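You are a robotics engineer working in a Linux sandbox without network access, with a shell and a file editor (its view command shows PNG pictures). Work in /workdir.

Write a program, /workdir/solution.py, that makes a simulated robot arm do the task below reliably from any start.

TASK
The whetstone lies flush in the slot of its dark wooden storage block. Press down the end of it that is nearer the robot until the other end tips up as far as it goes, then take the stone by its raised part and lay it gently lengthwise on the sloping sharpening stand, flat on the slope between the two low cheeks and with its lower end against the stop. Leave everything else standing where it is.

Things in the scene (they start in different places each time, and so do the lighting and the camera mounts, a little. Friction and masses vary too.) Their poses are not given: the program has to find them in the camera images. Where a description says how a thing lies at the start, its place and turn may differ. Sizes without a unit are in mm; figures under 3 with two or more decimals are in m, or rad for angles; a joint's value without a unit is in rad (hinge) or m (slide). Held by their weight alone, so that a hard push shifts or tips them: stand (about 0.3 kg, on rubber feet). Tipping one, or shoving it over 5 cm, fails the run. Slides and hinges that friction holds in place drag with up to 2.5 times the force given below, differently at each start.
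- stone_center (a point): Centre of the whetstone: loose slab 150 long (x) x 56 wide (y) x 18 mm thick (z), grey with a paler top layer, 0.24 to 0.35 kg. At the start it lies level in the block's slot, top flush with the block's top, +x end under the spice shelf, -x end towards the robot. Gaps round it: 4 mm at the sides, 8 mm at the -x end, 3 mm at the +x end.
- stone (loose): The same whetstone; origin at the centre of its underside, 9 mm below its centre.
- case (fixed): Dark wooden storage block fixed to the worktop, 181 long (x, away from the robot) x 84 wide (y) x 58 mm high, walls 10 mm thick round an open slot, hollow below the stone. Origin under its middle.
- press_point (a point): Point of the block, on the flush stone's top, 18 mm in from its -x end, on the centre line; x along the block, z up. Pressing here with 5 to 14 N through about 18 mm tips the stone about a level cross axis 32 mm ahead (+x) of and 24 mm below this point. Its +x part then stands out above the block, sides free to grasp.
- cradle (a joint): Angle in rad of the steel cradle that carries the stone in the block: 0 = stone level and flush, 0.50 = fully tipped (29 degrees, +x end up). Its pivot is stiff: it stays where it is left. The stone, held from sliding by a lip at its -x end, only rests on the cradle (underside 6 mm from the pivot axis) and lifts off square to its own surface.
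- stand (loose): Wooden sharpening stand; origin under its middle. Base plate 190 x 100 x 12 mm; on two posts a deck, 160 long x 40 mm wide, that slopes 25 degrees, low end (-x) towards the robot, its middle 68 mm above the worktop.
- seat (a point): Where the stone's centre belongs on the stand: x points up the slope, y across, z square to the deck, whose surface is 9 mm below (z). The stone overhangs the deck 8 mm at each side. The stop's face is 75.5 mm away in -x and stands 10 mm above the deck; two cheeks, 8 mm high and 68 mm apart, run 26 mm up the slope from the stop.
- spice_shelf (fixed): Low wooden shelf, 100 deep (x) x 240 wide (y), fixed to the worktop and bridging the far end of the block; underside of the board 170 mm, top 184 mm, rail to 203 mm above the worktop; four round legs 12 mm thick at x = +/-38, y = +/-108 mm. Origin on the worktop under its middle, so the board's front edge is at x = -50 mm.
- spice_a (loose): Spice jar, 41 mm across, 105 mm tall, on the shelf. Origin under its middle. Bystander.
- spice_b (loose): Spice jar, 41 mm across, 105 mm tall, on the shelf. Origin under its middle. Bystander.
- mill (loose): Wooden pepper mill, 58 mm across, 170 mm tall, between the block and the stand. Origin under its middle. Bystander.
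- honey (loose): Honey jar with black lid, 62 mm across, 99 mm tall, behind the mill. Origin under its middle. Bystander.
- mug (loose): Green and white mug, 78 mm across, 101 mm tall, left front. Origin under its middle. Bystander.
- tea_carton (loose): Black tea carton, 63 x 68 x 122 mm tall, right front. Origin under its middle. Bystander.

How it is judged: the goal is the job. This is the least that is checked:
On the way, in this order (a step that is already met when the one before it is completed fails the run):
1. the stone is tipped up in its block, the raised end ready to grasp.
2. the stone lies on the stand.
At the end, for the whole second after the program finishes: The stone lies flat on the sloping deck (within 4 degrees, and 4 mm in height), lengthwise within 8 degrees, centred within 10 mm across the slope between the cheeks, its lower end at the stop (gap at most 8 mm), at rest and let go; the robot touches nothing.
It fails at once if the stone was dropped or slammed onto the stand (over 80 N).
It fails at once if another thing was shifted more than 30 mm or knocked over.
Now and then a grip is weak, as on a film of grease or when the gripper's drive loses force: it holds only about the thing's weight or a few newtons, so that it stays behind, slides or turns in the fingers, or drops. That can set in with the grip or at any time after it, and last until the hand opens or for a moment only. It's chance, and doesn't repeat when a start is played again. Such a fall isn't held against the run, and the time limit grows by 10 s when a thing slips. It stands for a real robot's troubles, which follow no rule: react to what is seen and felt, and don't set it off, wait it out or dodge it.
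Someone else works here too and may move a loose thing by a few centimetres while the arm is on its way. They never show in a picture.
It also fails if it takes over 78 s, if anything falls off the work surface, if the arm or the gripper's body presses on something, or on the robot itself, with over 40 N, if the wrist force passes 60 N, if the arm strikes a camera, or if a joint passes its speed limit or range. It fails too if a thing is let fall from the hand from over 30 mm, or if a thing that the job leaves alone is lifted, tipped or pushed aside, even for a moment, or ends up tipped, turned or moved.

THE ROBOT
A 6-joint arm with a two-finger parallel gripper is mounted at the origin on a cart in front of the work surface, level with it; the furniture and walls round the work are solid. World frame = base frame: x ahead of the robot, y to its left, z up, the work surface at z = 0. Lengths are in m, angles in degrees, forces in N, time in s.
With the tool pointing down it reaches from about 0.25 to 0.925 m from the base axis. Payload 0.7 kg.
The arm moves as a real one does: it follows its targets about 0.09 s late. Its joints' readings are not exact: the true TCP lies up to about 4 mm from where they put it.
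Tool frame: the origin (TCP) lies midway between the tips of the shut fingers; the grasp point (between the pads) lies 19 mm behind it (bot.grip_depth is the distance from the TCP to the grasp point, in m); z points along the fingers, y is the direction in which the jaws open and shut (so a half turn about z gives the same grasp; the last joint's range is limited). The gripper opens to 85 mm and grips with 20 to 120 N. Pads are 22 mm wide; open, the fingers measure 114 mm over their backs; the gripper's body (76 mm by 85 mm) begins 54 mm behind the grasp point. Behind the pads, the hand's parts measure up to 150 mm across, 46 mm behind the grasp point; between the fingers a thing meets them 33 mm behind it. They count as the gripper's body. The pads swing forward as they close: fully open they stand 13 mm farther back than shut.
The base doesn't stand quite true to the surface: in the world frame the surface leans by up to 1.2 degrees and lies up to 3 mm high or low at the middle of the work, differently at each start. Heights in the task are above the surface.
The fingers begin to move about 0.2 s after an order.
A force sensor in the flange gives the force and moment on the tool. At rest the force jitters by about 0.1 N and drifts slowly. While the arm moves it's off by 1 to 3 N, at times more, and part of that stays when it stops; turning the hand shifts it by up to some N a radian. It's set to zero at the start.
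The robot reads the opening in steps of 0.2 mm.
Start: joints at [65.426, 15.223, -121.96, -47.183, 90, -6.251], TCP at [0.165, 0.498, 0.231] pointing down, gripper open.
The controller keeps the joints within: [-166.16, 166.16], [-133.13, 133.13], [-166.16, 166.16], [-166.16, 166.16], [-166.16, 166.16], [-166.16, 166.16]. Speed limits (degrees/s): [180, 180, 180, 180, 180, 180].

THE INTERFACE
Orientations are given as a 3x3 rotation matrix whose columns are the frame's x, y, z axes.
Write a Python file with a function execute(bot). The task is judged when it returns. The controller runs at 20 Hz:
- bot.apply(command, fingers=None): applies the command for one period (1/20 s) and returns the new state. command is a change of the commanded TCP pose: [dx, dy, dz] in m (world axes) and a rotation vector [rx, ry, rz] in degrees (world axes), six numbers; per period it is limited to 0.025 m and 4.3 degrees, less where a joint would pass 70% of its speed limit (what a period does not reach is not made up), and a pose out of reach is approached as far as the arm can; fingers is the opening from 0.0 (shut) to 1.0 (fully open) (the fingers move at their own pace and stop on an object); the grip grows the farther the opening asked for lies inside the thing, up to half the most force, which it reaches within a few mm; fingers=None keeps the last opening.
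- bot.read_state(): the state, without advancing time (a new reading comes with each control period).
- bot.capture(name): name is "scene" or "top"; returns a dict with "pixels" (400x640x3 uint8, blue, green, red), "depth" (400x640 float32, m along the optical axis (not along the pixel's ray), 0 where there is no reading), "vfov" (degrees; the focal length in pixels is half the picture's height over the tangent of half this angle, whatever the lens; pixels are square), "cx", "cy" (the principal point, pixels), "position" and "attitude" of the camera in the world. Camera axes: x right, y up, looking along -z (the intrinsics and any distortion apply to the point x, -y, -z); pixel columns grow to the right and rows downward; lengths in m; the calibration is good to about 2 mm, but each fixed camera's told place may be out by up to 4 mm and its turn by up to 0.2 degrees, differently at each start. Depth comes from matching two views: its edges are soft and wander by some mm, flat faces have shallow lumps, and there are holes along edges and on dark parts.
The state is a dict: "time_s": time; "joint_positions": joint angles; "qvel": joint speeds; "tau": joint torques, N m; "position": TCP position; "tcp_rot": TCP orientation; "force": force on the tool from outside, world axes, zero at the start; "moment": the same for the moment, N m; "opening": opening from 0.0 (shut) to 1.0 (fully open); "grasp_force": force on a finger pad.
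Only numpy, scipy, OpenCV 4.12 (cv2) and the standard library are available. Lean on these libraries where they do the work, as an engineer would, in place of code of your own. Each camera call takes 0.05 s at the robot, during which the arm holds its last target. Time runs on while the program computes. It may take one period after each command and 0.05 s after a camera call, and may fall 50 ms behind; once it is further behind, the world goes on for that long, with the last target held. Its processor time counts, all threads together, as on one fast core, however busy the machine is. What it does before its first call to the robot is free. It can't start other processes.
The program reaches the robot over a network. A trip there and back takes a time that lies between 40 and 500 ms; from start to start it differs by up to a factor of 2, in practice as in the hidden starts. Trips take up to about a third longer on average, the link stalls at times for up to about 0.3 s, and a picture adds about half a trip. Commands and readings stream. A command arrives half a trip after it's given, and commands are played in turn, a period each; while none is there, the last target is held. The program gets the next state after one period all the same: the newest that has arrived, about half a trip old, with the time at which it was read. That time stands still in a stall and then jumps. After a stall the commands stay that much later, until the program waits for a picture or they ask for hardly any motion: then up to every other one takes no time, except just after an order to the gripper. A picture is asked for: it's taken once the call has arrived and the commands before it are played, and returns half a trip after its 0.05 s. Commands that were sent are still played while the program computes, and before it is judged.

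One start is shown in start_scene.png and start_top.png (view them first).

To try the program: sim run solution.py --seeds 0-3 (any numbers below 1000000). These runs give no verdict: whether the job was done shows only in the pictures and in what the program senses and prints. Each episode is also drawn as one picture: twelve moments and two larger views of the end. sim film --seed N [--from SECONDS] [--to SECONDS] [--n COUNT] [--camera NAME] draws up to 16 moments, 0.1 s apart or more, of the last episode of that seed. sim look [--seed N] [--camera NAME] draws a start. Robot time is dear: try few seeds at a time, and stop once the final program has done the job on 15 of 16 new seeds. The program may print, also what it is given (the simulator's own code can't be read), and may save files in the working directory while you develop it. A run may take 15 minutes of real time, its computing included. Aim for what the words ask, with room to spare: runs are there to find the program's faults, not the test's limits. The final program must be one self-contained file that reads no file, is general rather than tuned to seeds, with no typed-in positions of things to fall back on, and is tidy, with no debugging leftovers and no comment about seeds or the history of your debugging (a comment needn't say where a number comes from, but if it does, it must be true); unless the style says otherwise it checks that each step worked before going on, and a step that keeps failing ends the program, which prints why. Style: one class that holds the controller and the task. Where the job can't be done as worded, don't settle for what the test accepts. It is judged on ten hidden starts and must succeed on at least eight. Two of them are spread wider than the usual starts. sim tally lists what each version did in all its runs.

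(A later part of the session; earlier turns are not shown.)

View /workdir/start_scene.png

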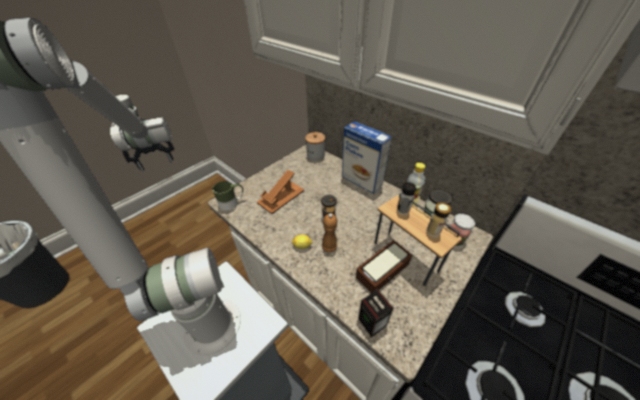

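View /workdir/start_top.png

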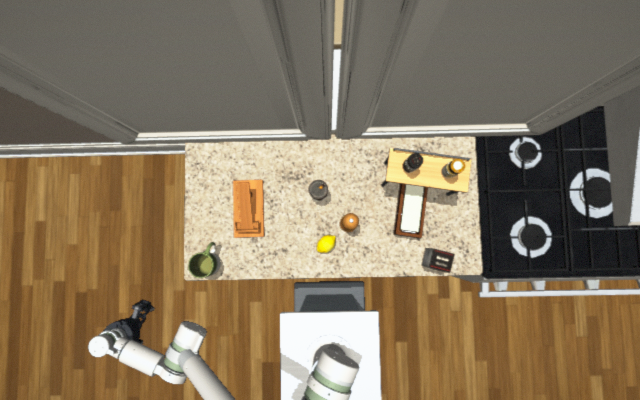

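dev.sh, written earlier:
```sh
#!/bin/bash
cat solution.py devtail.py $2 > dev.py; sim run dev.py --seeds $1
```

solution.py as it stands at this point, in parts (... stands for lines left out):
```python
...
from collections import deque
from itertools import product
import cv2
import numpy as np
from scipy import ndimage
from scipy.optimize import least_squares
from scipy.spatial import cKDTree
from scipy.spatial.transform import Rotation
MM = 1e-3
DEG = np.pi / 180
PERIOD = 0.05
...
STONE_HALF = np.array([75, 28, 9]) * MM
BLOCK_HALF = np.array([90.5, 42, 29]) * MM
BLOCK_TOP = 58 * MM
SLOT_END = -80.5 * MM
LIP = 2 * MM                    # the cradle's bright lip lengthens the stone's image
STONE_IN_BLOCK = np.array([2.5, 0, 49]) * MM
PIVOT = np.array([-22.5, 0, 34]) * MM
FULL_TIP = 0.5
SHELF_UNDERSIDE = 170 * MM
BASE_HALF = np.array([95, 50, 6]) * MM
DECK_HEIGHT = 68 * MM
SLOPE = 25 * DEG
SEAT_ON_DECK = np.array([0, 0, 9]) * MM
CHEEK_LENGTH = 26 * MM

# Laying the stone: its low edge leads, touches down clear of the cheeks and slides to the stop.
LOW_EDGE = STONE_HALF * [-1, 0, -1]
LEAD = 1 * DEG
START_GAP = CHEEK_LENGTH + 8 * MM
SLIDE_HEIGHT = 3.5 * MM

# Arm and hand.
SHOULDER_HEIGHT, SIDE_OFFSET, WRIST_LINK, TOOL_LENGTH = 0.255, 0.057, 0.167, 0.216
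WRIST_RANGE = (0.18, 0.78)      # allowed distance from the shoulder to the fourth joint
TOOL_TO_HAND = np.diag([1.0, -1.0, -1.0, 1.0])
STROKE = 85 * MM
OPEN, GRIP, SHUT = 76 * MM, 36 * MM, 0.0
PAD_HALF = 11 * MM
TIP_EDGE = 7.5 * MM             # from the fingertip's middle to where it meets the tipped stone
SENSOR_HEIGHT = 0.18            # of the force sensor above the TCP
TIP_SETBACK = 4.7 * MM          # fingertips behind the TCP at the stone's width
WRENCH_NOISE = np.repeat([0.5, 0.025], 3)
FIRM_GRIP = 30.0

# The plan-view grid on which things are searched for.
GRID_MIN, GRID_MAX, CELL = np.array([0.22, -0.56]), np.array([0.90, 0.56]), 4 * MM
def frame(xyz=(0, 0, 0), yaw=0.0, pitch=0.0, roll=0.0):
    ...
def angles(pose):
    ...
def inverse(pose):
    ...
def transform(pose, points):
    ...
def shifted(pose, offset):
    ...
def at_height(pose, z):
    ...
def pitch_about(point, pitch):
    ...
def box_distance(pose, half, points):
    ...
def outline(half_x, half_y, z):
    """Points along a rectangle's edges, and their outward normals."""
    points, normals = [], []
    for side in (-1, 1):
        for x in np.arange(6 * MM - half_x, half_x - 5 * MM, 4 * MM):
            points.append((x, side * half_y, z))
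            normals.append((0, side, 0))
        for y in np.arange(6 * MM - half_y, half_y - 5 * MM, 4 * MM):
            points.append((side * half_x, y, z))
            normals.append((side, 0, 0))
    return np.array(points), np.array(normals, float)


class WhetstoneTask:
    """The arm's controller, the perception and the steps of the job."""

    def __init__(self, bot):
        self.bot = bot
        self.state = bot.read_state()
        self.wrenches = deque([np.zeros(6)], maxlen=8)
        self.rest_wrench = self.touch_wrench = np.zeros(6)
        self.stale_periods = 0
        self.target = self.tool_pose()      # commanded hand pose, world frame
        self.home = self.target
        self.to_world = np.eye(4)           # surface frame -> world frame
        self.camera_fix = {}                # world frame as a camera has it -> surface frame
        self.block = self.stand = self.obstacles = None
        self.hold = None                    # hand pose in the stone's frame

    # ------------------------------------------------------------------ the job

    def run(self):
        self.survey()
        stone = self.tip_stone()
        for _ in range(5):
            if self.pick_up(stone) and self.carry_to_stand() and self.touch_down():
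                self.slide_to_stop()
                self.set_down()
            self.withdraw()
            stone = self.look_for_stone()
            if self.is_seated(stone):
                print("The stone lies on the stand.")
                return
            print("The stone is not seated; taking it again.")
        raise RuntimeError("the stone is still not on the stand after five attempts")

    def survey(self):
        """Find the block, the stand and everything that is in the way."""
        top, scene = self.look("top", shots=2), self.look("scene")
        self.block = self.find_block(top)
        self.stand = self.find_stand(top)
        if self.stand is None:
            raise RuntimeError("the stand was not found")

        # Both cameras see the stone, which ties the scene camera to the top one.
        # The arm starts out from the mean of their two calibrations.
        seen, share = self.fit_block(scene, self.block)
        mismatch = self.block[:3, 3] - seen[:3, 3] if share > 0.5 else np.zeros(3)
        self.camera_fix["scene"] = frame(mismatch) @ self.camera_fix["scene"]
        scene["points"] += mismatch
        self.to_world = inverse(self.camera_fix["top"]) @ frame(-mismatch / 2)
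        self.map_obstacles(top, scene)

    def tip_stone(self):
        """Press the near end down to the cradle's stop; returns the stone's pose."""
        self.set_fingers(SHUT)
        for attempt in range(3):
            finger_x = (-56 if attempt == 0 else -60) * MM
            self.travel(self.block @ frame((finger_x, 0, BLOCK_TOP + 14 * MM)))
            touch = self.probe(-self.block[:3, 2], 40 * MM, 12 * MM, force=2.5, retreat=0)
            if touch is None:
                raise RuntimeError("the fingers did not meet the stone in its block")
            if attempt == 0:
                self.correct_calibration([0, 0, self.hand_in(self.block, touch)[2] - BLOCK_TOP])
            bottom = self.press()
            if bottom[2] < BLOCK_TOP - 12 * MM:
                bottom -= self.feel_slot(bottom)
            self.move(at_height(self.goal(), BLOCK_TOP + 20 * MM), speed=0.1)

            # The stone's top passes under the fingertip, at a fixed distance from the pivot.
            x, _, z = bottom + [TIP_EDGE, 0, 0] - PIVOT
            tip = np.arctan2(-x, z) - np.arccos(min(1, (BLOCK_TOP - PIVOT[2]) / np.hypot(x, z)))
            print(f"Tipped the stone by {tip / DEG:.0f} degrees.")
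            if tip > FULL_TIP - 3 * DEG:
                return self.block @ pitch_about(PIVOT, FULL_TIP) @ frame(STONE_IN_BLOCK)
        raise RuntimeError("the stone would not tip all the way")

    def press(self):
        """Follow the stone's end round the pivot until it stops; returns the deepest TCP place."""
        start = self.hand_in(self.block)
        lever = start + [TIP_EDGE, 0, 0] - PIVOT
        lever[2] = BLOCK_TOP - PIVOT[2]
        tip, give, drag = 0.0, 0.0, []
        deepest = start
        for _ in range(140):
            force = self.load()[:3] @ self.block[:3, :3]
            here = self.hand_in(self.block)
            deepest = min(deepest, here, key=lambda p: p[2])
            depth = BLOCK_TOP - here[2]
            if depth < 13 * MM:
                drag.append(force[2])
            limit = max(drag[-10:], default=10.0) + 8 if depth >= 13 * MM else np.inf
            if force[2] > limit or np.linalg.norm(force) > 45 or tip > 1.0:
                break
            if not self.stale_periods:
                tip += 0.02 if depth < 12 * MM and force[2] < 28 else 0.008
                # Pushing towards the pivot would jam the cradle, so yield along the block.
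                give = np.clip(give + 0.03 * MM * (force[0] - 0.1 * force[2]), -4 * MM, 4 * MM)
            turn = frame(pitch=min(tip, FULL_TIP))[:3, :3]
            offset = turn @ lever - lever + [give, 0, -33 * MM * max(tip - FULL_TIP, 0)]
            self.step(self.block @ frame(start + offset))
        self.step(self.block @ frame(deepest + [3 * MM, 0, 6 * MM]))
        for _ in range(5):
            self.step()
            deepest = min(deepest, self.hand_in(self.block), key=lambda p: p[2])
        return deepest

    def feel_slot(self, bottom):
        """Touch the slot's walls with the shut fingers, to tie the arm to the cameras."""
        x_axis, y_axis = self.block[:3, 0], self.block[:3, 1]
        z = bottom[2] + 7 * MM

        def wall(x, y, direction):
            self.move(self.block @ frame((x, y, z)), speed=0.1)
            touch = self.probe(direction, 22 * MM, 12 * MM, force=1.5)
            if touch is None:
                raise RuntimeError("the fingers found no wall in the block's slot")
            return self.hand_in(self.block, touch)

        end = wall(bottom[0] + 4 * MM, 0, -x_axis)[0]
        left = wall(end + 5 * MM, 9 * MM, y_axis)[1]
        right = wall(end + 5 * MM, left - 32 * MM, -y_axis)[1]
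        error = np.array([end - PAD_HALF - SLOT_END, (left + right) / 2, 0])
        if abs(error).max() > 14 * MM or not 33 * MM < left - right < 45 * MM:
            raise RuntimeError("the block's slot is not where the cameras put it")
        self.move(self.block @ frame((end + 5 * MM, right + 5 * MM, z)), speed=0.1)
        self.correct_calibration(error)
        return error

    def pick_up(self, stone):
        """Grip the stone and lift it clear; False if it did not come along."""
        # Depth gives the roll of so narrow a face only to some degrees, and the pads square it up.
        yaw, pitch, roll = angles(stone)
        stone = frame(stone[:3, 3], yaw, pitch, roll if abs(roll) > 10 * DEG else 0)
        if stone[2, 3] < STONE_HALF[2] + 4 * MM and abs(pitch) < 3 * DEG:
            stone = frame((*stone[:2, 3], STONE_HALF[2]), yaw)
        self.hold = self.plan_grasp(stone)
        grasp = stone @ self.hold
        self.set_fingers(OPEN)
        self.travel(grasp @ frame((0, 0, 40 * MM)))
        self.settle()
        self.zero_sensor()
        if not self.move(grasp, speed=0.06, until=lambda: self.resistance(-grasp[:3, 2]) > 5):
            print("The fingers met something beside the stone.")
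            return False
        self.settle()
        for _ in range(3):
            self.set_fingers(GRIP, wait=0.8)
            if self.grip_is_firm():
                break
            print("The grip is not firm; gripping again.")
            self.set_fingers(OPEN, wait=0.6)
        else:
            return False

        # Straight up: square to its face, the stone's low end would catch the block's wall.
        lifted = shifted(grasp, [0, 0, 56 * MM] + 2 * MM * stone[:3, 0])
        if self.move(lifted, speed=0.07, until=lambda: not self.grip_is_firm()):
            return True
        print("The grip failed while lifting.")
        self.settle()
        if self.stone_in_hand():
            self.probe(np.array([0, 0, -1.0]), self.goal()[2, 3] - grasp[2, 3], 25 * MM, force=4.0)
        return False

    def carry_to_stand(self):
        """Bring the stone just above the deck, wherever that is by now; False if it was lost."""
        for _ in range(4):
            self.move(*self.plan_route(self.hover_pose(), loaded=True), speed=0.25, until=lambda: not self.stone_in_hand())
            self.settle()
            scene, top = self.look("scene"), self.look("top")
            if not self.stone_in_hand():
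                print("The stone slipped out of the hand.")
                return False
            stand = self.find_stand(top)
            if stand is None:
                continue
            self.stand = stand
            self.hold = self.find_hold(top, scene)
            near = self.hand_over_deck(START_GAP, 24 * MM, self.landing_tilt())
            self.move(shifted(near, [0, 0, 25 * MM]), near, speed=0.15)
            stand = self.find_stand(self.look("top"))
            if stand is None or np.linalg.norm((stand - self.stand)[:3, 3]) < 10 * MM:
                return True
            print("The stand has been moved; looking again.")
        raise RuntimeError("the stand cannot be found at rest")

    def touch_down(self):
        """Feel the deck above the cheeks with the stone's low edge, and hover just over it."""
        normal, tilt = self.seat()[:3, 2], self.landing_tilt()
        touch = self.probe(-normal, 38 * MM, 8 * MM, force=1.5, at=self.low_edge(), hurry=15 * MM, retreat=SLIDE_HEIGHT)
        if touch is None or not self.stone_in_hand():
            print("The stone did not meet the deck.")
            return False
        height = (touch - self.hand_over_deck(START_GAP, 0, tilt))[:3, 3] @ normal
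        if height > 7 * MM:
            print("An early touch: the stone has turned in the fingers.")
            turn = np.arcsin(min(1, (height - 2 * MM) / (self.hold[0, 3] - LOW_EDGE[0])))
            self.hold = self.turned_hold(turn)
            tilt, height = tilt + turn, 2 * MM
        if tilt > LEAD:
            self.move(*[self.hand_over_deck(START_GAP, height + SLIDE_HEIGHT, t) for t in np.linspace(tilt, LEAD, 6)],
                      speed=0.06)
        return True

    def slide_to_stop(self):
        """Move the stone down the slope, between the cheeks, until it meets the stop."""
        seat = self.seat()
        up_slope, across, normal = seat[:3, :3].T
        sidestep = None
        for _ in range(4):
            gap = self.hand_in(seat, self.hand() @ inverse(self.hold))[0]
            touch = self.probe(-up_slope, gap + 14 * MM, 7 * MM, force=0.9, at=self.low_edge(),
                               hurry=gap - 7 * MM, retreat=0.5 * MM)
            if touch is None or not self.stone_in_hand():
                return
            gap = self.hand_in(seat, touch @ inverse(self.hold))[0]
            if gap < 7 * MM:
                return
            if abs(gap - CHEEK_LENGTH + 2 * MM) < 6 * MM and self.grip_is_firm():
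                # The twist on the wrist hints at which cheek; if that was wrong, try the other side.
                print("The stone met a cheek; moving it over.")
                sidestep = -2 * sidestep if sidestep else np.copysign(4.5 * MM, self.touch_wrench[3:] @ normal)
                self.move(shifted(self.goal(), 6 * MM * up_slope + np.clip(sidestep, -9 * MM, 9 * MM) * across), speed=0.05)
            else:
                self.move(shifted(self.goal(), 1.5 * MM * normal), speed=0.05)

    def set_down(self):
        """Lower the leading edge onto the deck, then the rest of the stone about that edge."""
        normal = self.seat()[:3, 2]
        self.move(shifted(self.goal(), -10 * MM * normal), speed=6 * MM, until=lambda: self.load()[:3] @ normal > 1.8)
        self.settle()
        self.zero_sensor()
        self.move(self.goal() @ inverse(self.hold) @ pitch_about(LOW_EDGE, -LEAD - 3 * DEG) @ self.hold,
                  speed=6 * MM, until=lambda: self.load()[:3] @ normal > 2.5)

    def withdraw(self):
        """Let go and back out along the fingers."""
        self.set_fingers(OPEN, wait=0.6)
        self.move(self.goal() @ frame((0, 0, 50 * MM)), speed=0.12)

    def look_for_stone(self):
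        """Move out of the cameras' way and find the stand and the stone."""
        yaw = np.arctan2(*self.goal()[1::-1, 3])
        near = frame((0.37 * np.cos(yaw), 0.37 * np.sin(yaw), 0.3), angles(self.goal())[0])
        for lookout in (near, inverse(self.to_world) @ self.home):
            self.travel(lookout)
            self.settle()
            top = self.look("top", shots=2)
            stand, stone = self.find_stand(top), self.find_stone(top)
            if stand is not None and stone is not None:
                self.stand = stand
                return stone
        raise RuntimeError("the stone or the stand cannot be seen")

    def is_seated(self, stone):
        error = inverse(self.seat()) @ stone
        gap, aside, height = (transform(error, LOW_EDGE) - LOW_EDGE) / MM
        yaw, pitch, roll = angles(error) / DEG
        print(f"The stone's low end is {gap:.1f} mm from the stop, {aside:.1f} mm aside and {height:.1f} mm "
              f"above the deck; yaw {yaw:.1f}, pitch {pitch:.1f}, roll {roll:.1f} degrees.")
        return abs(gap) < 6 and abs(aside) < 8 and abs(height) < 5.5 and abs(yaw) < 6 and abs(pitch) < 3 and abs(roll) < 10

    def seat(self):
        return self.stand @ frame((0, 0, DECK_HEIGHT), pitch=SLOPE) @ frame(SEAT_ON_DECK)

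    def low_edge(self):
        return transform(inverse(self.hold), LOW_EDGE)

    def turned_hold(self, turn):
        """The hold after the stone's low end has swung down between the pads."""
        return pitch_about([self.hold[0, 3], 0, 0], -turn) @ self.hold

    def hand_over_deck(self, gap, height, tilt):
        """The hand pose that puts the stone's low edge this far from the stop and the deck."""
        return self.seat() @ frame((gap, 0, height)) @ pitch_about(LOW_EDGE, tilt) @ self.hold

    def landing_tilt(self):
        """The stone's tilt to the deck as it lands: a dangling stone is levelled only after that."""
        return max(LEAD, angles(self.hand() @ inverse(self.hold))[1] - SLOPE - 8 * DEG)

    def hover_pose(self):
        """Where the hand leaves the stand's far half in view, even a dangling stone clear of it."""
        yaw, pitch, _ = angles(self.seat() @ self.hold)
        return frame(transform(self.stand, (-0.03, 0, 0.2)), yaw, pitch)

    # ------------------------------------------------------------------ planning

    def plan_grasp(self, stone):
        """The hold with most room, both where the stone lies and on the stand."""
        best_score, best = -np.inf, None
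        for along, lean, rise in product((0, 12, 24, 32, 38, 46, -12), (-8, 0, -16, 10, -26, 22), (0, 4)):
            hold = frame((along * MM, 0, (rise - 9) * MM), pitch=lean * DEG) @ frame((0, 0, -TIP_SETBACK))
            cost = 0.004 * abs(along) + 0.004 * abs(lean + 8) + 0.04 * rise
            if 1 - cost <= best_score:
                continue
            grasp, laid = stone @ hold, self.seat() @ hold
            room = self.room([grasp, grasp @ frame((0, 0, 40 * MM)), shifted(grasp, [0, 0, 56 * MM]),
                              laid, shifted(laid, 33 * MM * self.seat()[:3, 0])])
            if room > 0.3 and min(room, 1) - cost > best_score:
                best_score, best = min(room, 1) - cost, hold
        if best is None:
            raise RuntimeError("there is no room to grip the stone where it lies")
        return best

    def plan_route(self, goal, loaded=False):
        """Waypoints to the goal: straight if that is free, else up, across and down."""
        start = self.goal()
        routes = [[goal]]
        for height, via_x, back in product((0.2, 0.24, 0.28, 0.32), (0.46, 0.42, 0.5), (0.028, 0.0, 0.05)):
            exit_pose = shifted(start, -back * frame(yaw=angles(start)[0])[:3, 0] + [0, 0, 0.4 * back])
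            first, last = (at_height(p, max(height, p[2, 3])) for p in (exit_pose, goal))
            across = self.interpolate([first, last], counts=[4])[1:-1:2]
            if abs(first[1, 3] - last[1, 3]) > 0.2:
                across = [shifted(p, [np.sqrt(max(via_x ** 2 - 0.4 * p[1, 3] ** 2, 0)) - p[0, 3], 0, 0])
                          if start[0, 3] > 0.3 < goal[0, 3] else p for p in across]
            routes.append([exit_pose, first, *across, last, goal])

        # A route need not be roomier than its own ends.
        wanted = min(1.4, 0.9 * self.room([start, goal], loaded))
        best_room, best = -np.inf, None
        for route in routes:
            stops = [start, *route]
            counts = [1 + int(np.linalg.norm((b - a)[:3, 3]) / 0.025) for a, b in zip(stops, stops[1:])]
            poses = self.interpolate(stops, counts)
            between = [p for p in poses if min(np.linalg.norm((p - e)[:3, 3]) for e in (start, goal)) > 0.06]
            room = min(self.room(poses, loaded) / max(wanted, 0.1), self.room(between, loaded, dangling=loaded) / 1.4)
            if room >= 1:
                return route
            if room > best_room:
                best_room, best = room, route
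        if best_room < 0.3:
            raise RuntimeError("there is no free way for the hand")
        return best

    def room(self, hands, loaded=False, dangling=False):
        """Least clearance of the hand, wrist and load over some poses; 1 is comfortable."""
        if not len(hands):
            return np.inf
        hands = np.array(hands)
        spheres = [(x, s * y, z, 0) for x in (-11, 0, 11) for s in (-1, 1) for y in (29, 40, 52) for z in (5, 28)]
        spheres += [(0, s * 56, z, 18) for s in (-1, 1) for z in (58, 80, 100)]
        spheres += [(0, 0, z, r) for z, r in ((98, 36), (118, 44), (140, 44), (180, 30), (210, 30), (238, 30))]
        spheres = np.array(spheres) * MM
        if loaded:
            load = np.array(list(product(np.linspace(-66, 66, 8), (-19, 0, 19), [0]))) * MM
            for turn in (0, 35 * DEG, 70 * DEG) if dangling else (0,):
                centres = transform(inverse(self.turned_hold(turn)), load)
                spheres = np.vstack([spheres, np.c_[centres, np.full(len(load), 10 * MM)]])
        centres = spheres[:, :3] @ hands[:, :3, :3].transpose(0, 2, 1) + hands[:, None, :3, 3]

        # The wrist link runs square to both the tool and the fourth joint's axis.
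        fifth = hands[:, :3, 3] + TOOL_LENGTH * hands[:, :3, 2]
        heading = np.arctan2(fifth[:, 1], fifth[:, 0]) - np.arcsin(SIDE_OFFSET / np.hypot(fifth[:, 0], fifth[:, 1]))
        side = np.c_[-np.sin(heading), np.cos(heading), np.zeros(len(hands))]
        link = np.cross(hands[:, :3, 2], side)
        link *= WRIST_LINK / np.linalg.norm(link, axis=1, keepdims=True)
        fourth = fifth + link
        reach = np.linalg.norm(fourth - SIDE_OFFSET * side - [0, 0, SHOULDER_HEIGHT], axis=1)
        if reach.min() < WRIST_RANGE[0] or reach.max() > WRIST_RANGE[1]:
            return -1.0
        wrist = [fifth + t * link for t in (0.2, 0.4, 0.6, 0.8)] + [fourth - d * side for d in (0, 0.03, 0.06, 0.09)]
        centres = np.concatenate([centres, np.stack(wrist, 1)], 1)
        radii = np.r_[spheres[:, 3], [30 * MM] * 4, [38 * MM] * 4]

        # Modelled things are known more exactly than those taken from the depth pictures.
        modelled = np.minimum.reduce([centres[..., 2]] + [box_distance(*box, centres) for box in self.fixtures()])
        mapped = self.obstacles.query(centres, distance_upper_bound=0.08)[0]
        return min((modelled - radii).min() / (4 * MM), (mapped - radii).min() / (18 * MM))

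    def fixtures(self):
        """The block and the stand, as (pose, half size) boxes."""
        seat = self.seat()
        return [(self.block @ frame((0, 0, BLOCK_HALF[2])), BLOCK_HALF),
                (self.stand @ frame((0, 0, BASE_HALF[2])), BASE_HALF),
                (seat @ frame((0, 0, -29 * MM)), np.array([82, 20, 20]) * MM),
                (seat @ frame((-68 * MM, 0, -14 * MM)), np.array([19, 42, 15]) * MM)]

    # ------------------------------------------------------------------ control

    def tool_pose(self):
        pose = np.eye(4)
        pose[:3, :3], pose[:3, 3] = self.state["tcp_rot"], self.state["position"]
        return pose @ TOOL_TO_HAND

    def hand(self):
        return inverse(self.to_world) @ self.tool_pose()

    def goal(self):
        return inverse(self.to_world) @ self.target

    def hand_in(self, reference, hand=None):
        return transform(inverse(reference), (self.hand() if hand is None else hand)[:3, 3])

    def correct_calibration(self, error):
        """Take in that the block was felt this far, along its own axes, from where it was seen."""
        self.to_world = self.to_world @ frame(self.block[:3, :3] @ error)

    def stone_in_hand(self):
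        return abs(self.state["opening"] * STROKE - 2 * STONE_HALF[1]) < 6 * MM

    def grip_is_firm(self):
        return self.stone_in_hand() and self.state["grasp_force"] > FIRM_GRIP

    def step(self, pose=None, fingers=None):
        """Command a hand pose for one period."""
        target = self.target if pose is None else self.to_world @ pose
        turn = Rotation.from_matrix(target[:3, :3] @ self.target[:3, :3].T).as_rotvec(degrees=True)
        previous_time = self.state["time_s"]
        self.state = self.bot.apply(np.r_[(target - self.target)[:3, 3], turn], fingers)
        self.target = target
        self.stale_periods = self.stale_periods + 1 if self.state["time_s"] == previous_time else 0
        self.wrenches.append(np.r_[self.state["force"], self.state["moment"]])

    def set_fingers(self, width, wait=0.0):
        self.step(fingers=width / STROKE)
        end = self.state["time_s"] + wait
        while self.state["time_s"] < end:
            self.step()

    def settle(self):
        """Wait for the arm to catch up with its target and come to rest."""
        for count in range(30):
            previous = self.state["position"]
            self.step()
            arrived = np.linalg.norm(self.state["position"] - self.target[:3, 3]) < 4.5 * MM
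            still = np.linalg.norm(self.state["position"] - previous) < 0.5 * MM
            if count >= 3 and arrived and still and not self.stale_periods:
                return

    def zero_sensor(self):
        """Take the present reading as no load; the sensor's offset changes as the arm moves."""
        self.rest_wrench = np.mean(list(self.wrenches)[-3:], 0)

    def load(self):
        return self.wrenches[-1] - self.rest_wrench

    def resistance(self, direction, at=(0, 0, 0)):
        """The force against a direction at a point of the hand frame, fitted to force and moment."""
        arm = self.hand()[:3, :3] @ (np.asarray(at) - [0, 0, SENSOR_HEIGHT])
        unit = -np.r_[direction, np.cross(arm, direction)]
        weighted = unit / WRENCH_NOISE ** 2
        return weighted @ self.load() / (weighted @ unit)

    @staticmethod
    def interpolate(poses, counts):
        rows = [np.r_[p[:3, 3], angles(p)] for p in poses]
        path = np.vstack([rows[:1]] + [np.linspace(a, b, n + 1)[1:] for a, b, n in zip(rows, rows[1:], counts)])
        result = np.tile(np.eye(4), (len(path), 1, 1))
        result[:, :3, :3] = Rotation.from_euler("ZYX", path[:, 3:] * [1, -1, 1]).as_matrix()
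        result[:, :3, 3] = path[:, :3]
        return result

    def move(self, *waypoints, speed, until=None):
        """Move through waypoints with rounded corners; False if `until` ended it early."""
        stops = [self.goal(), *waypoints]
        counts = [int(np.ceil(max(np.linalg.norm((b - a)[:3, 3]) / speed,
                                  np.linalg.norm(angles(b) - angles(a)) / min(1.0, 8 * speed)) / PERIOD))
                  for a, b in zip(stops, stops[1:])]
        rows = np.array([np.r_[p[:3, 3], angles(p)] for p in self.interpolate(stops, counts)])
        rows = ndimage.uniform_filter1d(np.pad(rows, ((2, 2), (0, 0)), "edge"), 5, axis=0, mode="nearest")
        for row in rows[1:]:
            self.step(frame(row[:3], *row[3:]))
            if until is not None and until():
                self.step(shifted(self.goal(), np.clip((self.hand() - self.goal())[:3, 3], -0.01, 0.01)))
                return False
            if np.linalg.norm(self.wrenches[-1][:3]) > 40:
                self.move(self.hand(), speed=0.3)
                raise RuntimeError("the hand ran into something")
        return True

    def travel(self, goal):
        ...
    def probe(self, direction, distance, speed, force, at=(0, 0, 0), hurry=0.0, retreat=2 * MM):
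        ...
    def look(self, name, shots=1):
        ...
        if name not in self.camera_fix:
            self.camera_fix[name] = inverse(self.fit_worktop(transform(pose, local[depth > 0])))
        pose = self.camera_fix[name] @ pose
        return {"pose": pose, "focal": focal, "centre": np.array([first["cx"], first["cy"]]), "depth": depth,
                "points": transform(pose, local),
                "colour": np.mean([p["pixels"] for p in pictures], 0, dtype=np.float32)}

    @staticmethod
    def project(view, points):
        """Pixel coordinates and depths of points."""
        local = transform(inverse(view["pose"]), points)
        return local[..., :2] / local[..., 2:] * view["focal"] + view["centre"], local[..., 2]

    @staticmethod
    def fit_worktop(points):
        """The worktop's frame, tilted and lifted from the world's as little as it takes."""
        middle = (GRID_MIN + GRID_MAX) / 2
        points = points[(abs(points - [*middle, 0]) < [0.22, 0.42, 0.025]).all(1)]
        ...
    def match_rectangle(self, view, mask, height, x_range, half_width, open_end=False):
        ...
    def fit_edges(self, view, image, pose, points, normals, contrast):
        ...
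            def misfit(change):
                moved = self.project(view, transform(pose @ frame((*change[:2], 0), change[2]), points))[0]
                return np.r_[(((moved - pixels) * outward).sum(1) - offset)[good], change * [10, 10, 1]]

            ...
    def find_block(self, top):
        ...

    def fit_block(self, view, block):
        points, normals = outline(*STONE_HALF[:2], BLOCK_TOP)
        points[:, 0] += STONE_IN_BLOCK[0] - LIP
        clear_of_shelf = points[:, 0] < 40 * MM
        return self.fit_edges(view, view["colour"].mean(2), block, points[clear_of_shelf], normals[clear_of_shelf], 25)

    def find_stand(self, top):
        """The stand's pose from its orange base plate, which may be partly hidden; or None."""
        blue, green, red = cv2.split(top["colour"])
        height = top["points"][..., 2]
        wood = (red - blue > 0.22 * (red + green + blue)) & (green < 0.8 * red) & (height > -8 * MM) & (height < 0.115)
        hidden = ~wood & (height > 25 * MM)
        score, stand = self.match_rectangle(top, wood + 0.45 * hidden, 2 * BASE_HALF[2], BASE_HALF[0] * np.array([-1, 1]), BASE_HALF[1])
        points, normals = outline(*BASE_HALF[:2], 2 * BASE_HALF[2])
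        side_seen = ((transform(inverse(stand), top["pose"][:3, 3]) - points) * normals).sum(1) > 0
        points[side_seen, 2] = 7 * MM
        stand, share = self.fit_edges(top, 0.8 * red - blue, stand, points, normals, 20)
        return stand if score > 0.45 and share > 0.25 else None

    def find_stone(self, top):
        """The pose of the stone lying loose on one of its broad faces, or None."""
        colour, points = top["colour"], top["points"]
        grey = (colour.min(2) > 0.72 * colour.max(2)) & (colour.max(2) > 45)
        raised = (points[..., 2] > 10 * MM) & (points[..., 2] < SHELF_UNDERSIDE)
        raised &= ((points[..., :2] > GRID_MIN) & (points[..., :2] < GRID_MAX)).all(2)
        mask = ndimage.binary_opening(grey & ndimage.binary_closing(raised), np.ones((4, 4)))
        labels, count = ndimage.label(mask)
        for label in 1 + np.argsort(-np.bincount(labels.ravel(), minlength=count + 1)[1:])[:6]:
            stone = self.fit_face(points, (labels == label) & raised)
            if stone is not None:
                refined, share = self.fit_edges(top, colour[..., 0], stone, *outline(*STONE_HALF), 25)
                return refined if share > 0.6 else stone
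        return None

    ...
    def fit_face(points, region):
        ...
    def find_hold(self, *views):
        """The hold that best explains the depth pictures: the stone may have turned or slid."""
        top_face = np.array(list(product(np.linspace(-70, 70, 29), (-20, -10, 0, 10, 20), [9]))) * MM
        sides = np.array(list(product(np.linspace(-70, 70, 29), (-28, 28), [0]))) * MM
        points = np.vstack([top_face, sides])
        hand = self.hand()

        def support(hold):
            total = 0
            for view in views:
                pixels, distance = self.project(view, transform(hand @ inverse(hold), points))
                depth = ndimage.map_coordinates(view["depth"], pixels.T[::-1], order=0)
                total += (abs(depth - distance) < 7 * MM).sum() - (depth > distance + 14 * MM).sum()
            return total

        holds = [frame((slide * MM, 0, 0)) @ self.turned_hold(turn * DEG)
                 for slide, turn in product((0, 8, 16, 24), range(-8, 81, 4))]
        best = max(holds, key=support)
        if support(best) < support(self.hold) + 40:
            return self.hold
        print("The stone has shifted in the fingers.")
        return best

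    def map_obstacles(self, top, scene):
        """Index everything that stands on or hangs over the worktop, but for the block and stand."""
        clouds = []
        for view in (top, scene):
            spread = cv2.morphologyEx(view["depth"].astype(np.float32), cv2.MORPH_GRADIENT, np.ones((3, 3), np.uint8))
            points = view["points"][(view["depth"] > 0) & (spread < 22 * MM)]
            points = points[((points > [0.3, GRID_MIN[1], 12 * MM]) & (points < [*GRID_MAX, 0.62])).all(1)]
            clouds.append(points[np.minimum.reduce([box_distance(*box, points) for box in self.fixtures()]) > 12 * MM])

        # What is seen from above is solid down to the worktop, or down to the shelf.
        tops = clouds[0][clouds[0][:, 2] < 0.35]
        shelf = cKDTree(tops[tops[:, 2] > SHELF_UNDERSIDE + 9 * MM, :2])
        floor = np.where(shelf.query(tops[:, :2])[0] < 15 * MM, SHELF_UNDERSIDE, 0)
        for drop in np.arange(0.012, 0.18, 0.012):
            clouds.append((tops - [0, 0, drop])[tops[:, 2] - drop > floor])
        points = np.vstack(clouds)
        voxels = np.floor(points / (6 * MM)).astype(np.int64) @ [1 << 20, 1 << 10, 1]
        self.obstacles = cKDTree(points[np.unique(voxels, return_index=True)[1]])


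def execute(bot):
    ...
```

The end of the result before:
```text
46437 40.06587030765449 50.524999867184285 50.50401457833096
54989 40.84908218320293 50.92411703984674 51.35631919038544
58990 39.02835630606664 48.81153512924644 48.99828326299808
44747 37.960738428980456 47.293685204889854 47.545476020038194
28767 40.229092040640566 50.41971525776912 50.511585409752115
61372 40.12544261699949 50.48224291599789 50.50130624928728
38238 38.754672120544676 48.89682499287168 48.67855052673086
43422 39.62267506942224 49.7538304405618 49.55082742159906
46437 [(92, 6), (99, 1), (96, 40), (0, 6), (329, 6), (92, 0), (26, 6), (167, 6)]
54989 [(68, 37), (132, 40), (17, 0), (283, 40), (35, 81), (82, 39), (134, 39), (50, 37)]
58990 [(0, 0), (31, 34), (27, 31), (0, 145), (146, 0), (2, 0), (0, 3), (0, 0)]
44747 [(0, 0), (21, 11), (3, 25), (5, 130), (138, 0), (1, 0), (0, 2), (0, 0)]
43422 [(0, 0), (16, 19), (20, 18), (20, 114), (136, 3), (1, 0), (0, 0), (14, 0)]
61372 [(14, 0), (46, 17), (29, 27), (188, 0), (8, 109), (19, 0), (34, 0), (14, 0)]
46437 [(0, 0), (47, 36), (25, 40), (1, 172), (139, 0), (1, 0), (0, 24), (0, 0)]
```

```bash
cd /workdir; python3 - <<'E'
exec(open('ed.py').read())
rep('''SHOULDER_HEIGHT, SIDE_OFFSET, WRIST_LINK, TOOL_LENGTH = 0.255, 0.057, 0.167, 0.216
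''','''SHOULDER_HEIGHT, UPPER_ARM, FOREARM = 0.255, 0.461, 0.344
SIDE_OFFSET, WRIST_LINK, TOOL_LENGTH = 0.057, 0.167, 0.216
JOINT_SPEED = 85 * DEG          # well below the rate at which the controller cuts commands short
''')
rep("SENSOR_HEIGHT = 0.18 ","SLOT_DEPTH = 8 * MM             # how deep the shut fingers feel for the slot's walls\nSLOT_PLAY = 20 * MM             # their travel at that depth, from the middle to a side wall\nSENSOR_HEIGHT = 0.18 ")
rep("LEAD = 1 * DEG","LEAD = 2.5 * DEG")
rep("        self.stale_periods = 0\n        self.target","        self.stale_periods = 0\n        self.jaw = STROKE                   # commanded opening\n        self.target")
span("    def run(self)","    def survey",'''    def run(self):
        self.survey()
        stone = self.tip_stone(calibrate=True)
        for _ in range(5):
            if self.pick_up(stone):
                self.lay_on_stand()
            self.withdraw()
            stone, top = self.look_for_stone()
            if self.is_seated(stone):
                print("The stone lies on the stand.")
                return
            print("The stone is not seated; taking it again.")
            self.map_obstacles(top, self.look("scene"), stone)
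            in_block = inverse(self.block) @ stone
            if np.linalg.norm(in_block[:3, 3] - STONE_IN_BLOCK) < 12 * MM and angles(in_block)[1] < FULL_TIP - 8 * DEG:
                stone = self.tip_stone(calibrate=False)
        raise RuntimeError("the stone is still not on the stand after five attempts")

''')
rep("        self.map_obstacles(top, scene)\n","        self.map_obstacles(top, scene, self.block @ frame(STONE_IN_BLOCK))\n")
rep("def tip_stone(self):","def tip_stone(self, calibrate):")
rep("            if attempt == 0:\n                self.correct","            if calibrate and attempt == 0:\n                self.correct")
span("    def feel_slot","    def pick_up",'''    def feel_slot(self, bottom):
        """Touch two of the slot's walls with the shut fingers, to tie the arm to the cameras."""
        z = BLOCK_TOP - SLOT_DEPTH

        def wall(x, y, direction):
            self.move(self.block @ frame((x, y, z)), speed=0.1)
            touch = self.probe(direction, 26 * MM, 12 * MM, force=1.5)
            if touch is None:
                raise RuntimeError("the fingers found no wall in the block's slot")
            return self.hand_in(self.block, touch)

        end = wall(bottom[0] + 3 * MM, 0, -self.block[:3, 0])[0]
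        x = end + 5 * MM
        side = max((1, -1), key=lambda s: self.room([self.block @ frame((x, s * SLOT_PLAY, BLOCK_TOP + 20 * MM))]))
        middle = wall(x, side * 7 * MM, side * self.block[:3, 1])[1] - side * SLOT_PLAY
        error = np.array([end - PAD_HALF - SLOT_END, middle, 0])
        if abs(error).max() > 12 * MM:
            raise RuntimeError("the block's slot is not where the cameras put it")
        self.move(self.block @ frame((x, middle, z + 2 * MM)), speed=0.1)
        self.correct_calibration(error)
        return error

''')
rep('''        self.hold = self.plan_grasp(stone)
        grasp = stone @ self.hold
        self.set_fingers(OPEN)
''','''        self.set_fingers(OPEN)
        self.hold = self.plan_grasp(stone)
        grasp = stone @ self.hold
''')
span("    def carry_to_stand","    def touch_down",'''    def lay_on_stand(self):
        """Carry the stone over and lay it down; it is let go only where the deck was felt."""
        for last_try in (False, False, True):
            if not self.carry_to_stand():
                return
            if self.touch_down() and (self.slide_to_stop() or (last_try and self.stone_in_hand())):
                self.set_down()
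                return
            self.move(shifted(self.goal(), [0, 0, 50 * MM]), speed=0.1)
        if self.stone_in_hand():
            raise RuntimeError("the stone could not be brought down onto the deck")

    def carry_to_stand(self):
        """Bring the stone just above the deck, wherever that is by now; False if it was lost."""
        doubted = False
        for _ in range(4):
            if self.stone_in_hand():
                route = self.plan_route(self.hover_pose(), loaded=True)
                self.move(*route, speed=0.25, until=lambda: not self.stone_in_hand())
                self.settle()
            if not self.stone_in_hand():
                print("The stone slipped out of the hand.")
                return False
            scene, top = self.look("scene"), self.look("top")
            stand = self.find_stand(top)
            if stand is None:
                continue
            confirmed = doubted and np.linalg.norm((stand - self.stand)[:3, 3]) < 4 * MM
            self.stand = stand
            self.hold = self.find_hold(top, scene)
            near = self.hand_over_deck(START_GAP, 24 * MM, self.landing_tilt())
            self.move(shifted(near, [0, 0, 25 * MM]), near, speed=0.15)
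            if confirmed or not self.stand_has_moved(self.look("top")):
                return True
            print("The stand seems to have moved; looking again.")
            doubted = True
        raise RuntimeError("the stand cannot be found at rest")

''')
span("    def slide_to_stop","    def withdraw",'''    def slide_to_stop(self):
        """Move the stone down the slope, between the cheeks; False if the stop was not felt."""
        seat = self.seat()
        up_slope, across, normal = seat[:3, :3].T
        sidesteps, previous = None, np.inf

        def gap_at(hand):
            return transform(inverse(seat) @ hand, self.low_edge())[0] - LOW_EDGE[0]

        for _ in range(6):
            gap = gap_at(self.hand())
            touch = self.probe(-up_slope, gap + 11 * MM, 7 * MM, force=0.9, at=self.low_edge(),
                               hurry=gap - 7 * MM, retreat=0.5 * MM)
            if touch is None or not self.stone_in_hand():
                self.move(shifted(self.goal(), (12 * MM - gap_at(self.goal())) * up_slope), speed=0.05)
                break
            gap = gap_at(touch)
            at_cheek = abs(gap - CHEEK_LENGTH + 2 * MM) < 7 * MM
            if gap < 6 * MM or (abs(gap - previous) < 4 * MM and gap < CHEEK_LENGTH - 9 * MM):
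                return True
            if at_cheek and abs(gap - previous) < 4 * MM:
                # The twist on the wrist hints at which cheek; if that was wrong, try the other side.
                print("The stone met a cheek; moving it over.")
                if sidesteps is None:
                    sidesteps = list(np.array([-9, 4.5]) * np.copysign(MM, self.touch_wrench[3:] @ normal))
                if not sidesteps:
                    break
                dodge = sidesteps.pop() * across
            else:
                dodge = 0.7 * MM * normal       # it may only have brushed the deck
            self.move(shifted(self.goal(), 4 * MM * up_slope + dodge), speed=0.05)
            previous = gap
        print("The stone did not reach the stop.")
        return False

    def set_down(self):
        """Lower both ends of the stone, each until it rests on the deck."""
        up_slope, _, normal = self.seat()[:3, :3].T
        high_edge = transform(inverse(self.hold), STONE_HALF * [0.6, 0, -1])
        contacts = [(-normal, self.low_edge()), (-normal, high_edge), (-up_slope, self.low_edge())]
        start = self.goal() @ inverse(self.hold)
        speed, limit = np.array([5, 9]) * MM, np.array([9, 22]) * MM
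        lowered, landed = np.zeros(2), np.zeros(2, bool)
        for _ in range(80):
            landing = ~landed & ((self.resistances(contacts)[:2] > 1.8) | (lowered >= limit))
            lowered -= landing * speed * 0.2        # the arm is still this far behind its target
            landed |= landing
            if not self.stale_periods:
                lowered += ~landed * speed * PERIOD
            pitch = (lowered[0] - lowered[1]) / (1.6 * STONE_HALF[0])
            self.step(shifted(start, -lowered[0] * normal) @ pitch_about(LOW_EDGE, pitch) @ self.hold)
            if landed.all():
                return

''')
span("    def look_for_stone","    def is_seated",'''    def look_for_stone(self):
        """Go back to the start, out of the cameras' way; returns the stone's pose and the top view."""
        self.travel(inverse(self.to_world) @ self.home)
        for _ in range(3):
            top = self.look("top", shots=2)
            stand, stone = self.find_stand(top), self.find_stone(top)
            if stand is not None and stone is not None:
                self.stand = stand
                return stone, top
        raise RuntimeError("the stand, or the stone lying on a broad face, cannot be seen")

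''')
rep('''        spheres += [(0, s * 56, z, 18) for''','''        spheres += [(0, s * (47 if self.jaw == SHUT else 55), z, 18) for''')
span("        # The wrist link runs square","        wrist = [fifth",'''        fifth, fourth, side, reach, _ = self.arm(hands)
        if reach.min() < WRIST_RANGE[0] or reach.max() > WRIST_RANGE[1]:
            return -1.0
''')
rep("[fifth + t * link for t in","[fifth + t * (fourth - fifth) for t in")
rep('''    def fixtures(self):''','''    @staticmethod
    def arm(hands):
        """For each hand pose: the fifth and fourth joints' places, the fourth's axis, its
        distance from the shoulder, and the first four joint angles (each up to an offset)."""
        fifth = hands[:, :3, 3] + TOOL_LENGTH * hands[:, :3, 2]
        heading = np.arctan2(fifth[:, 1], fifth[:, 0]) - np.arcsin(SIDE_OFFSET / np.hypot(fifth[:, 0], fifth[:, 1]))
        side = np.c_[-np.sin(heading), np.cos(heading), np.zeros(len(hands))]
        link = np.cross(hands[:, :3, 2], side)
        link /= np.linalg.norm(link, axis=1, keepdims=True)
        fourth = fifth + WRIST_LINK * link
        out, up = np.cross(fourth, side)[:, 2], fourth[:, 2] - SHOULDER_HEIGHT
        reach = np.hypot(out, up)
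        elbow = np.arccos(np.clip((reach ** 2 - UPPER_ARM ** 2 - FOREARM ** 2) / (2 * UPPER_ARM * FOREARM), -1, 1))
        shoulder = np.arctan2(out, up) - np.arctan2(FOREARM * np.sin(elbow), UPPER_ARM + FOREARM * np.cos(elbow))
        return fifth, fourth, side, reach, np.c_[heading, shoulder, elbow, np.arcsin(link[:, 2]) - shoulder - elbow]

    def fixtures(self):''')
rep("        self.step(fingers=width / STROKE)\n","        self.jaw = width\n        self.step(fingers=width / STROKE)\n")
span("    def resistance(","    @staticmethod\n    def interpolate",'''    def resistances(self, contacts):
        """The forces against (direction, point of the hand frame) pairs that best explain the load."""
        rotation = self.hand()[:3, :3]
        units = np.array([-np.r_[direction, np.cross(rotation @ np.subtract(at, (0, 0, SENSOR_HEIGHT)), direction)]
                          for direction, at in contacts])
        return np.linalg.lstsq((units / WRENCH_NOISE).T, self.load() / WRENCH_NOISE, rcond=None)[0]

    def resistance(self, direction, at=(0, 0, 0)):
        return self.resistances([(direction, at)])[0]

''')
span("    @staticmethod\n    def interpolate","        rows = ndimage.uniform",'''    @staticmethod
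    def interpolate(stops, spacing):
        """Poses along straight lines between stops, as rows of place and angles and as matrices."""
        ends = [np.r_[p[:3, 3], angles(p)] for p in stops]
        lines = [np.linspace(a, b, 2 + int(np.linalg.norm((b - a) * [1, 1, 1, 0.2, 0.2, 0.2]) / spacing))[1:]
                 for a, b in zip(ends, ends[1:])]
        rows = np.vstack([ends[0], *lines])
        poses = np.tile(np.eye(4), (len(rows), 1, 1))
        poses[:, :3, :3] = Rotation.from_euler("ZYX", rows[:, 3:] * [1, -1, 1]).as_matrix()
        poses[:, :3, 3] = rows[:, :3]
        return rows, poses

    def move(self, *waypoints, speed, until=None):
        """Move through waypoints with rounded corners; False if `until` ended it early."""
        rows, poses = self.interpolate([self.goal(), *waypoints], 10 * MM)
        change = np.diff(rows, axis=0)
        times = np.r_[0, np.cumsum(np.maximum.reduce([
            np.linalg.norm(change[:, :3], axis=1) / speed,
            np.linalg.norm(change[:, 3:], axis=1) / min(0.9, 8 * speed),
            abs(np.diff(self.arm(poses)[-1], axis=0)).max(1) / JOINT_SPEED]) + 1e-6)]
        ticks = np.linspace(0, times[-1], 1 + int(np.ceil(times[-1] / PERIOD)))
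        rows = np.column_stack([np.interp(ticks, times, column) for column in rows.T])
''')
rep("across = self.interpolate([first, last], counts=[4])[1:-1:2]","line = self.interpolate([first, last], 10 * MM)[1]\n            across = [line[len(line) // 4], line[3 * len(line) // 4]]")
span("            stops = [start, *route]","            between =","            poses = self.interpolate([start, *route], 25 * MM)[1]\n")
rep("change * [10, 10, 1]]","change * [80, 80, 4]]")
span('''        blue, green, red = cv2.split(top["colour"])
        height''',"        hidden =",'''        blue, _, red = cv2.split(top["colour"])
        height = top["points"][..., 2]
        wood = self.orange(top) & (height > -8 * MM) & (height < 0.115)
''')
rep('''    def find_stand(self, top):''','''    @staticmethod
    def orange(view):
        blue, green, red = cv2.split(view["colour"])
        return (red - blue > 0.22 * (red + green + blue)) & (green < 0.8 * red)

    def find_stand(self, top):''')
rep('''    def find_stone(self, top):''','''    def stand_has_moved(self, top):
        """Whether what shows of the base plate and worktop beside the hand belies the stand's pose."""
        low = (top["depth"] > 0) & (abs(top["points"][..., 2] - 6 * MM) < 16 * MM)
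        points, wood, eye = top["points"][low], self.orange(top)[low], top["pose"][:3, 3]
        on_plate = eye + (points - eye) * (2 * BASE_HALF[2] - eye[2]) / (points[:, 2:] - eye[2])
        outside = (abs(transform(inverse(self.stand), on_plate)[:, :2]) - BASE_HALF[:2]).max(1)
        missing = ~wood & (outside < -5 * MM) & (points[:, 2] < 8 * MM)
        extra = wood & (outside > 5 * MM) & (outside < 40 * MM)
        return missing.sum() + extra.sum() > 14

    def find_stone(self, top):''')
rep("return refined if share > 0.6 else stone","return refined if share > 0.6 and np.linalg.norm((refined - stone)[:3, 3]) < 9 * MM else stone")
rep("        best = max(holds, key=support)\n","        best = max(holds, key=lambda hold: support(hold) - abs(hold[0, 3] - self.hold[0, 3]) / MM)\n")
rep("def map_obstacles(self, top, scene):","def map_obstacles(self, top, scene, stone):")
rep("but for the block and stand.\"\"\"\n","but for the block, stand and stone.\"\"\"\n        modelled = self.fixtures() + [(stone, STONE_HALF)]\n")
rep("for box in self.fixtures()]) > 12 * MM])","for box in modelled]) > 12 * MM])")
save()
E
python3 - <<'E'
import pickle,sys
sys.path.insert(0,'/workdir')
from solution import *
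d=pickle.load(open('/workdir/data/e61372.pkl','rb'));L=d['log'][::120]
H=np.array([d['to_world']@l[2] for l in L]);print((np.degrees(WhetstoneTask.arm(H)[-1])).round());print(np.array([l[3]['joint_positions'][:4] for l in L]).round())
E
sed -i 's/d\[.shots.\]\[:3\]\]/d["shots"][:3]]/' fs.py; ./dev.sh 8-9; ./dev.sh 12-14
```

```text
[[  66.   15.  122. -136.]
 [  16.   39.  145. -184.]
 [  14.   33.  146. -179.]
 [  12.  -10.  136. -127.]
 [  16.   48.  142. -209.]
 [ -29.   33.  129. -170.]
 [ -30.   37.  134. -178.]
 [ -31.    1.  136. -138.]
 [ -36.   43.  157. -206.]
 [ -30.   37.  135. -180.]
 [ -31.   40.  139. -186.]]
[[  65.   15. -122.  -47.]
 [  16.   39. -145.  -93.]
 [  14.   33. -146.  -89.]
 [  12.  -10. -136.  -37.]
 [  16.   48. -142. -120.]
 [ -29.   33. -129.  -79.]
 [ -30.   37. -134.  -88.]
 [ -31.    1. -136.  -48.]
 [ -36.   43. -157. -116.]
 [ -30.   37. -135.  -90.]
 [ -31.   40. -139.  -96.]]
seed 8: ran (37.07 s, 0.53 s of it while the program computed)
  peaks (forces smoothed over 0.04 s; joint_speed as a share of its limit): {'wrist_N': 21.66, 'joint_speed': 0.46}; upsets: ['stand was moved 16 mm at 20.6 s']
  printed:
    LOG 25420
      stand (array([451.5, 246.4]), -3.7) t 0.0
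      cal [ 0.   0.  -0.6] t 5.3
      cal [-2.3  1.9  0. ] t 11.3
    Tipped the stone by 30 degrees.
      grasp [ 31.   0. -14.] [ 0. -8.  0.] room 1.25 stone [ 438. -193.   59.] [-20.  29.  -0.] t 11.9
      stand (array([451.1, 247.1]), -4.1) t 19.7
    The stand seems to have moved; looking again.
      stand (array([459.8, 260.1]), -4.2) t 22.5
      touch [33.8  0.4  4.5] [ 1.03 -0.82  1.75 -0.1   0.2   0.07] t 26.5
      touch [34.9  0.5  5. ] [ 0.38  1.1  -2.91  0.12 -0.59 -0.08] t 26.8
      touch [-3.3  0.3  9.2] [ 1.44 -1.13  0.56 -0.04 -0.21  0.06] t 31.3
      release [-2.8  0.5  5.2] [ 0.  -0.3 -0. ] t 32.2
      stand (array([456.9, 260.1]), -3.9) t 35.2
    The stone's low end is 0.8 mm from the stop, 0.5 mm aside and 1.8 mm above the deck; yaw -0.1, pitch -1.2, roll -2.3 degrees.
    The stone lies on the stand.
seed 9: ran (36.56 s, 0.73 s of it while the program computed)
  peaks (forces smoothed over 0.04 s; joint_speed as a share of its limit): {'wrist_N': 32.59, 'joint_speed': 0.44}; upsets: ['stand was moved 22 mm at 20.0 s']
  printed:
    LOG 18109
      stand (array([ 485. , -276.4]), 11.9) t 0.0
      cal [ 0.   0.  -1.7] t 4.6
      cal [-3.4  0.5  0. ] t 10.5
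    Tipped the stone by 31 degrees.
      grasp [ 31.   0. -14.] [ 0. -8.  0.] room 1.25 stone [426. 256.  59.] [ 4. 29.  0.] t 11.0
      stand (array([ 485. , -276.9]), 12.3) t 19.2
    The stone has shifted in the fingers.
    The stand seems to have moved; looking again.
      stand (array([ 465.9, -287.9]), 12.3) t 21.9
      touch [34.   0.2  2.7] [ 0.73 -0.53  3.    0.17  0.34 -0.1 ] t 25.7
      touch [5.8 0.2 6.6] [ 1.42  0.2  -0.14  0.05 -0.22 -0.02] t 27.9
      touch [ 4.7 -0.2  8.4] [ 1.34 -0.28  0.8  -0.07 -0.22  0.04] t 29.9
      release [5.8 0.2 3.3] [-0.  -0.5 -0. ] t 30.8
      stand (array([ 463.4, -288.1]), 11.2) t 34.7
    The stone's low end is 0.9 mm from the stop, 0.6 mm aside and -0.9 mm above the deck; yaw 0.1, pitch -0.1, roll 3.9 degrees.
    The stone lies on the stand.
seed 8 drawn, picture: /workdir/pics/film_28_8.png
seed 9 drawn, picture: /workdir/pics/film_28_9.png
2 run
seed 12: ran (31.59 s, 0.57 s of it while the program computed)
  peaks (forces smoothed over 0.04 s; joint_speed as a share of its limit): {'wrist_N': 25.9, 'joint_speed': 0.46}
  printed:
    LOG 65131
      stand (array([ 449. , -131.8]), -11.2) t 0.0
      cal [0. 0. 4.] t 4.2
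      cal [-2.3  0.8  0. ] t 10.3
    Tipped the stone by 30 degrees.
      grasp [ 31.   0. -14.] [ 0. -8.  0.] room 1.25 stone [417. 243.  59.] [12. 29.  0.] t 10.9
      stand (array([ 448.8, -132. ]), -11.0) t 18.4
      touch [34.   0.3  3.3] [-0.15  0.02  3.02 -0.    0.25 -0.01] t 22.5
      touch [1.1 0.3 7.3] [ 0.63  0.1  -0.54 -0.02 -0.21 -0.02] t 25.4
      release [-1.5 -0.5  4.4] [-0.1  1.2  0.1] t 25.9
      stand (array([ 446., -131.]), -11.0) t 29.6
    The stone's low end is 1.9 mm from the stop, -5.7 mm aside and -1.1 mm above the deck; yaw 1.0, pitch 0.4, roll -0.5 degrees.
    The stone lies on the stand.
seed 13: ran (32.37 s, 0.55 s of it while the program computed)
  peaks (forces smoothed over 0.04 s; joint_speed as a share of its limit): {'wrist_N': 33.38, 'joint_speed': 0.46}; upsets: ['stand was moved 32 mm at 17.7 s']
  printed:
    LOG 27050
      stand (array([ 487.4, -169.2]), -14.3) t 0.0
      cal [0. 0. 4.] t 4.2
      cal [-2.5  1.7  0. ] t 10.3
    Tipped the stone by 30 degrees.
      grasp [ 31.   0. -14.] [ 0. -8.  0.] room 1.25 stone [455. 179.  59.] [ 1. 29. -0.] t 10.9
      stand (array([ 469.4, -196. ]), -14.3) t 18.3
      touch [33.9  0.4  3.3] [-0.13  0.13  1.79 -0.06  0.2   0.01] t 22.5
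      touch [2.  0.3 7.3] [ 1.65 -0.78 -0.04  0.02 -0.22 -0.03] t 25.7
      release [3.7 0.2 5.5] [ 0.1  3.7 -0.1] t 26.6
      stand (array([ 467.7, -195.7]), -14.3) t 30.6
    The stone's low end is 2.6 mm from the stop, -3.9 mm aside and -0.1 mm above the deck; yaw 0.5, pitch 1.6, roll -4.6 degrees.
    The stone lies on the stand.
seed 14: ran (32.35 s, 0.51 s of it while the program computed)
  peaks (forces smoothed over 0.04 s; joint_speed as a share of its limit): {'wrist_N': 27.84, 'joint_speed': 0.39}
  printed:
    LOG 14960
      stand (array([ 493.4, -152.9]), 6.3) t 0.0
      cal [ 0.   0.  -4.3] t 4.5
      cal [ 1.1 -0.3  0. ] t 10.7
    Tipped the stone by 29 degrees.
      grasp [ 31.   0. -14.] [ 0. -8.  0.] room 1.25 stone [442. 155.  59.] [25. 29. -0.] t 11.2
      stand (array([ 492.8, -153.7]), 6.7) t 18.5
      touch [34.   0.2  3.9] [ 1.06  0.54  1.82  0.05  0.21 -0.07] t 22.7
      touch [0.2 0.2 7.9] [ 0.64  0.24  0.12  0.04 -0.27 -0.05] t 25.9
      release [-0.4  0.   4. ] [-0.1  0.3  0.1] t 26.6
      stand (array([ 490.8, -153.1]), 6.5) t 30.4
    The stone's low end is 0.6 mm from the stop, 0.1 mm aside and 2.0 mm above the deck; yaw 0.9, pitch -1.4, roll 4.6 degrees.
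    The stone lies on the stand.
seed 12 drawn, picture: /workdir/pics/film_31_12.png
seed 13 drawn, picture: /workdir/pics/film_31_13.png
seed 14 drawn, picture: /workdir/pics/film_31_14.png
3 run
```

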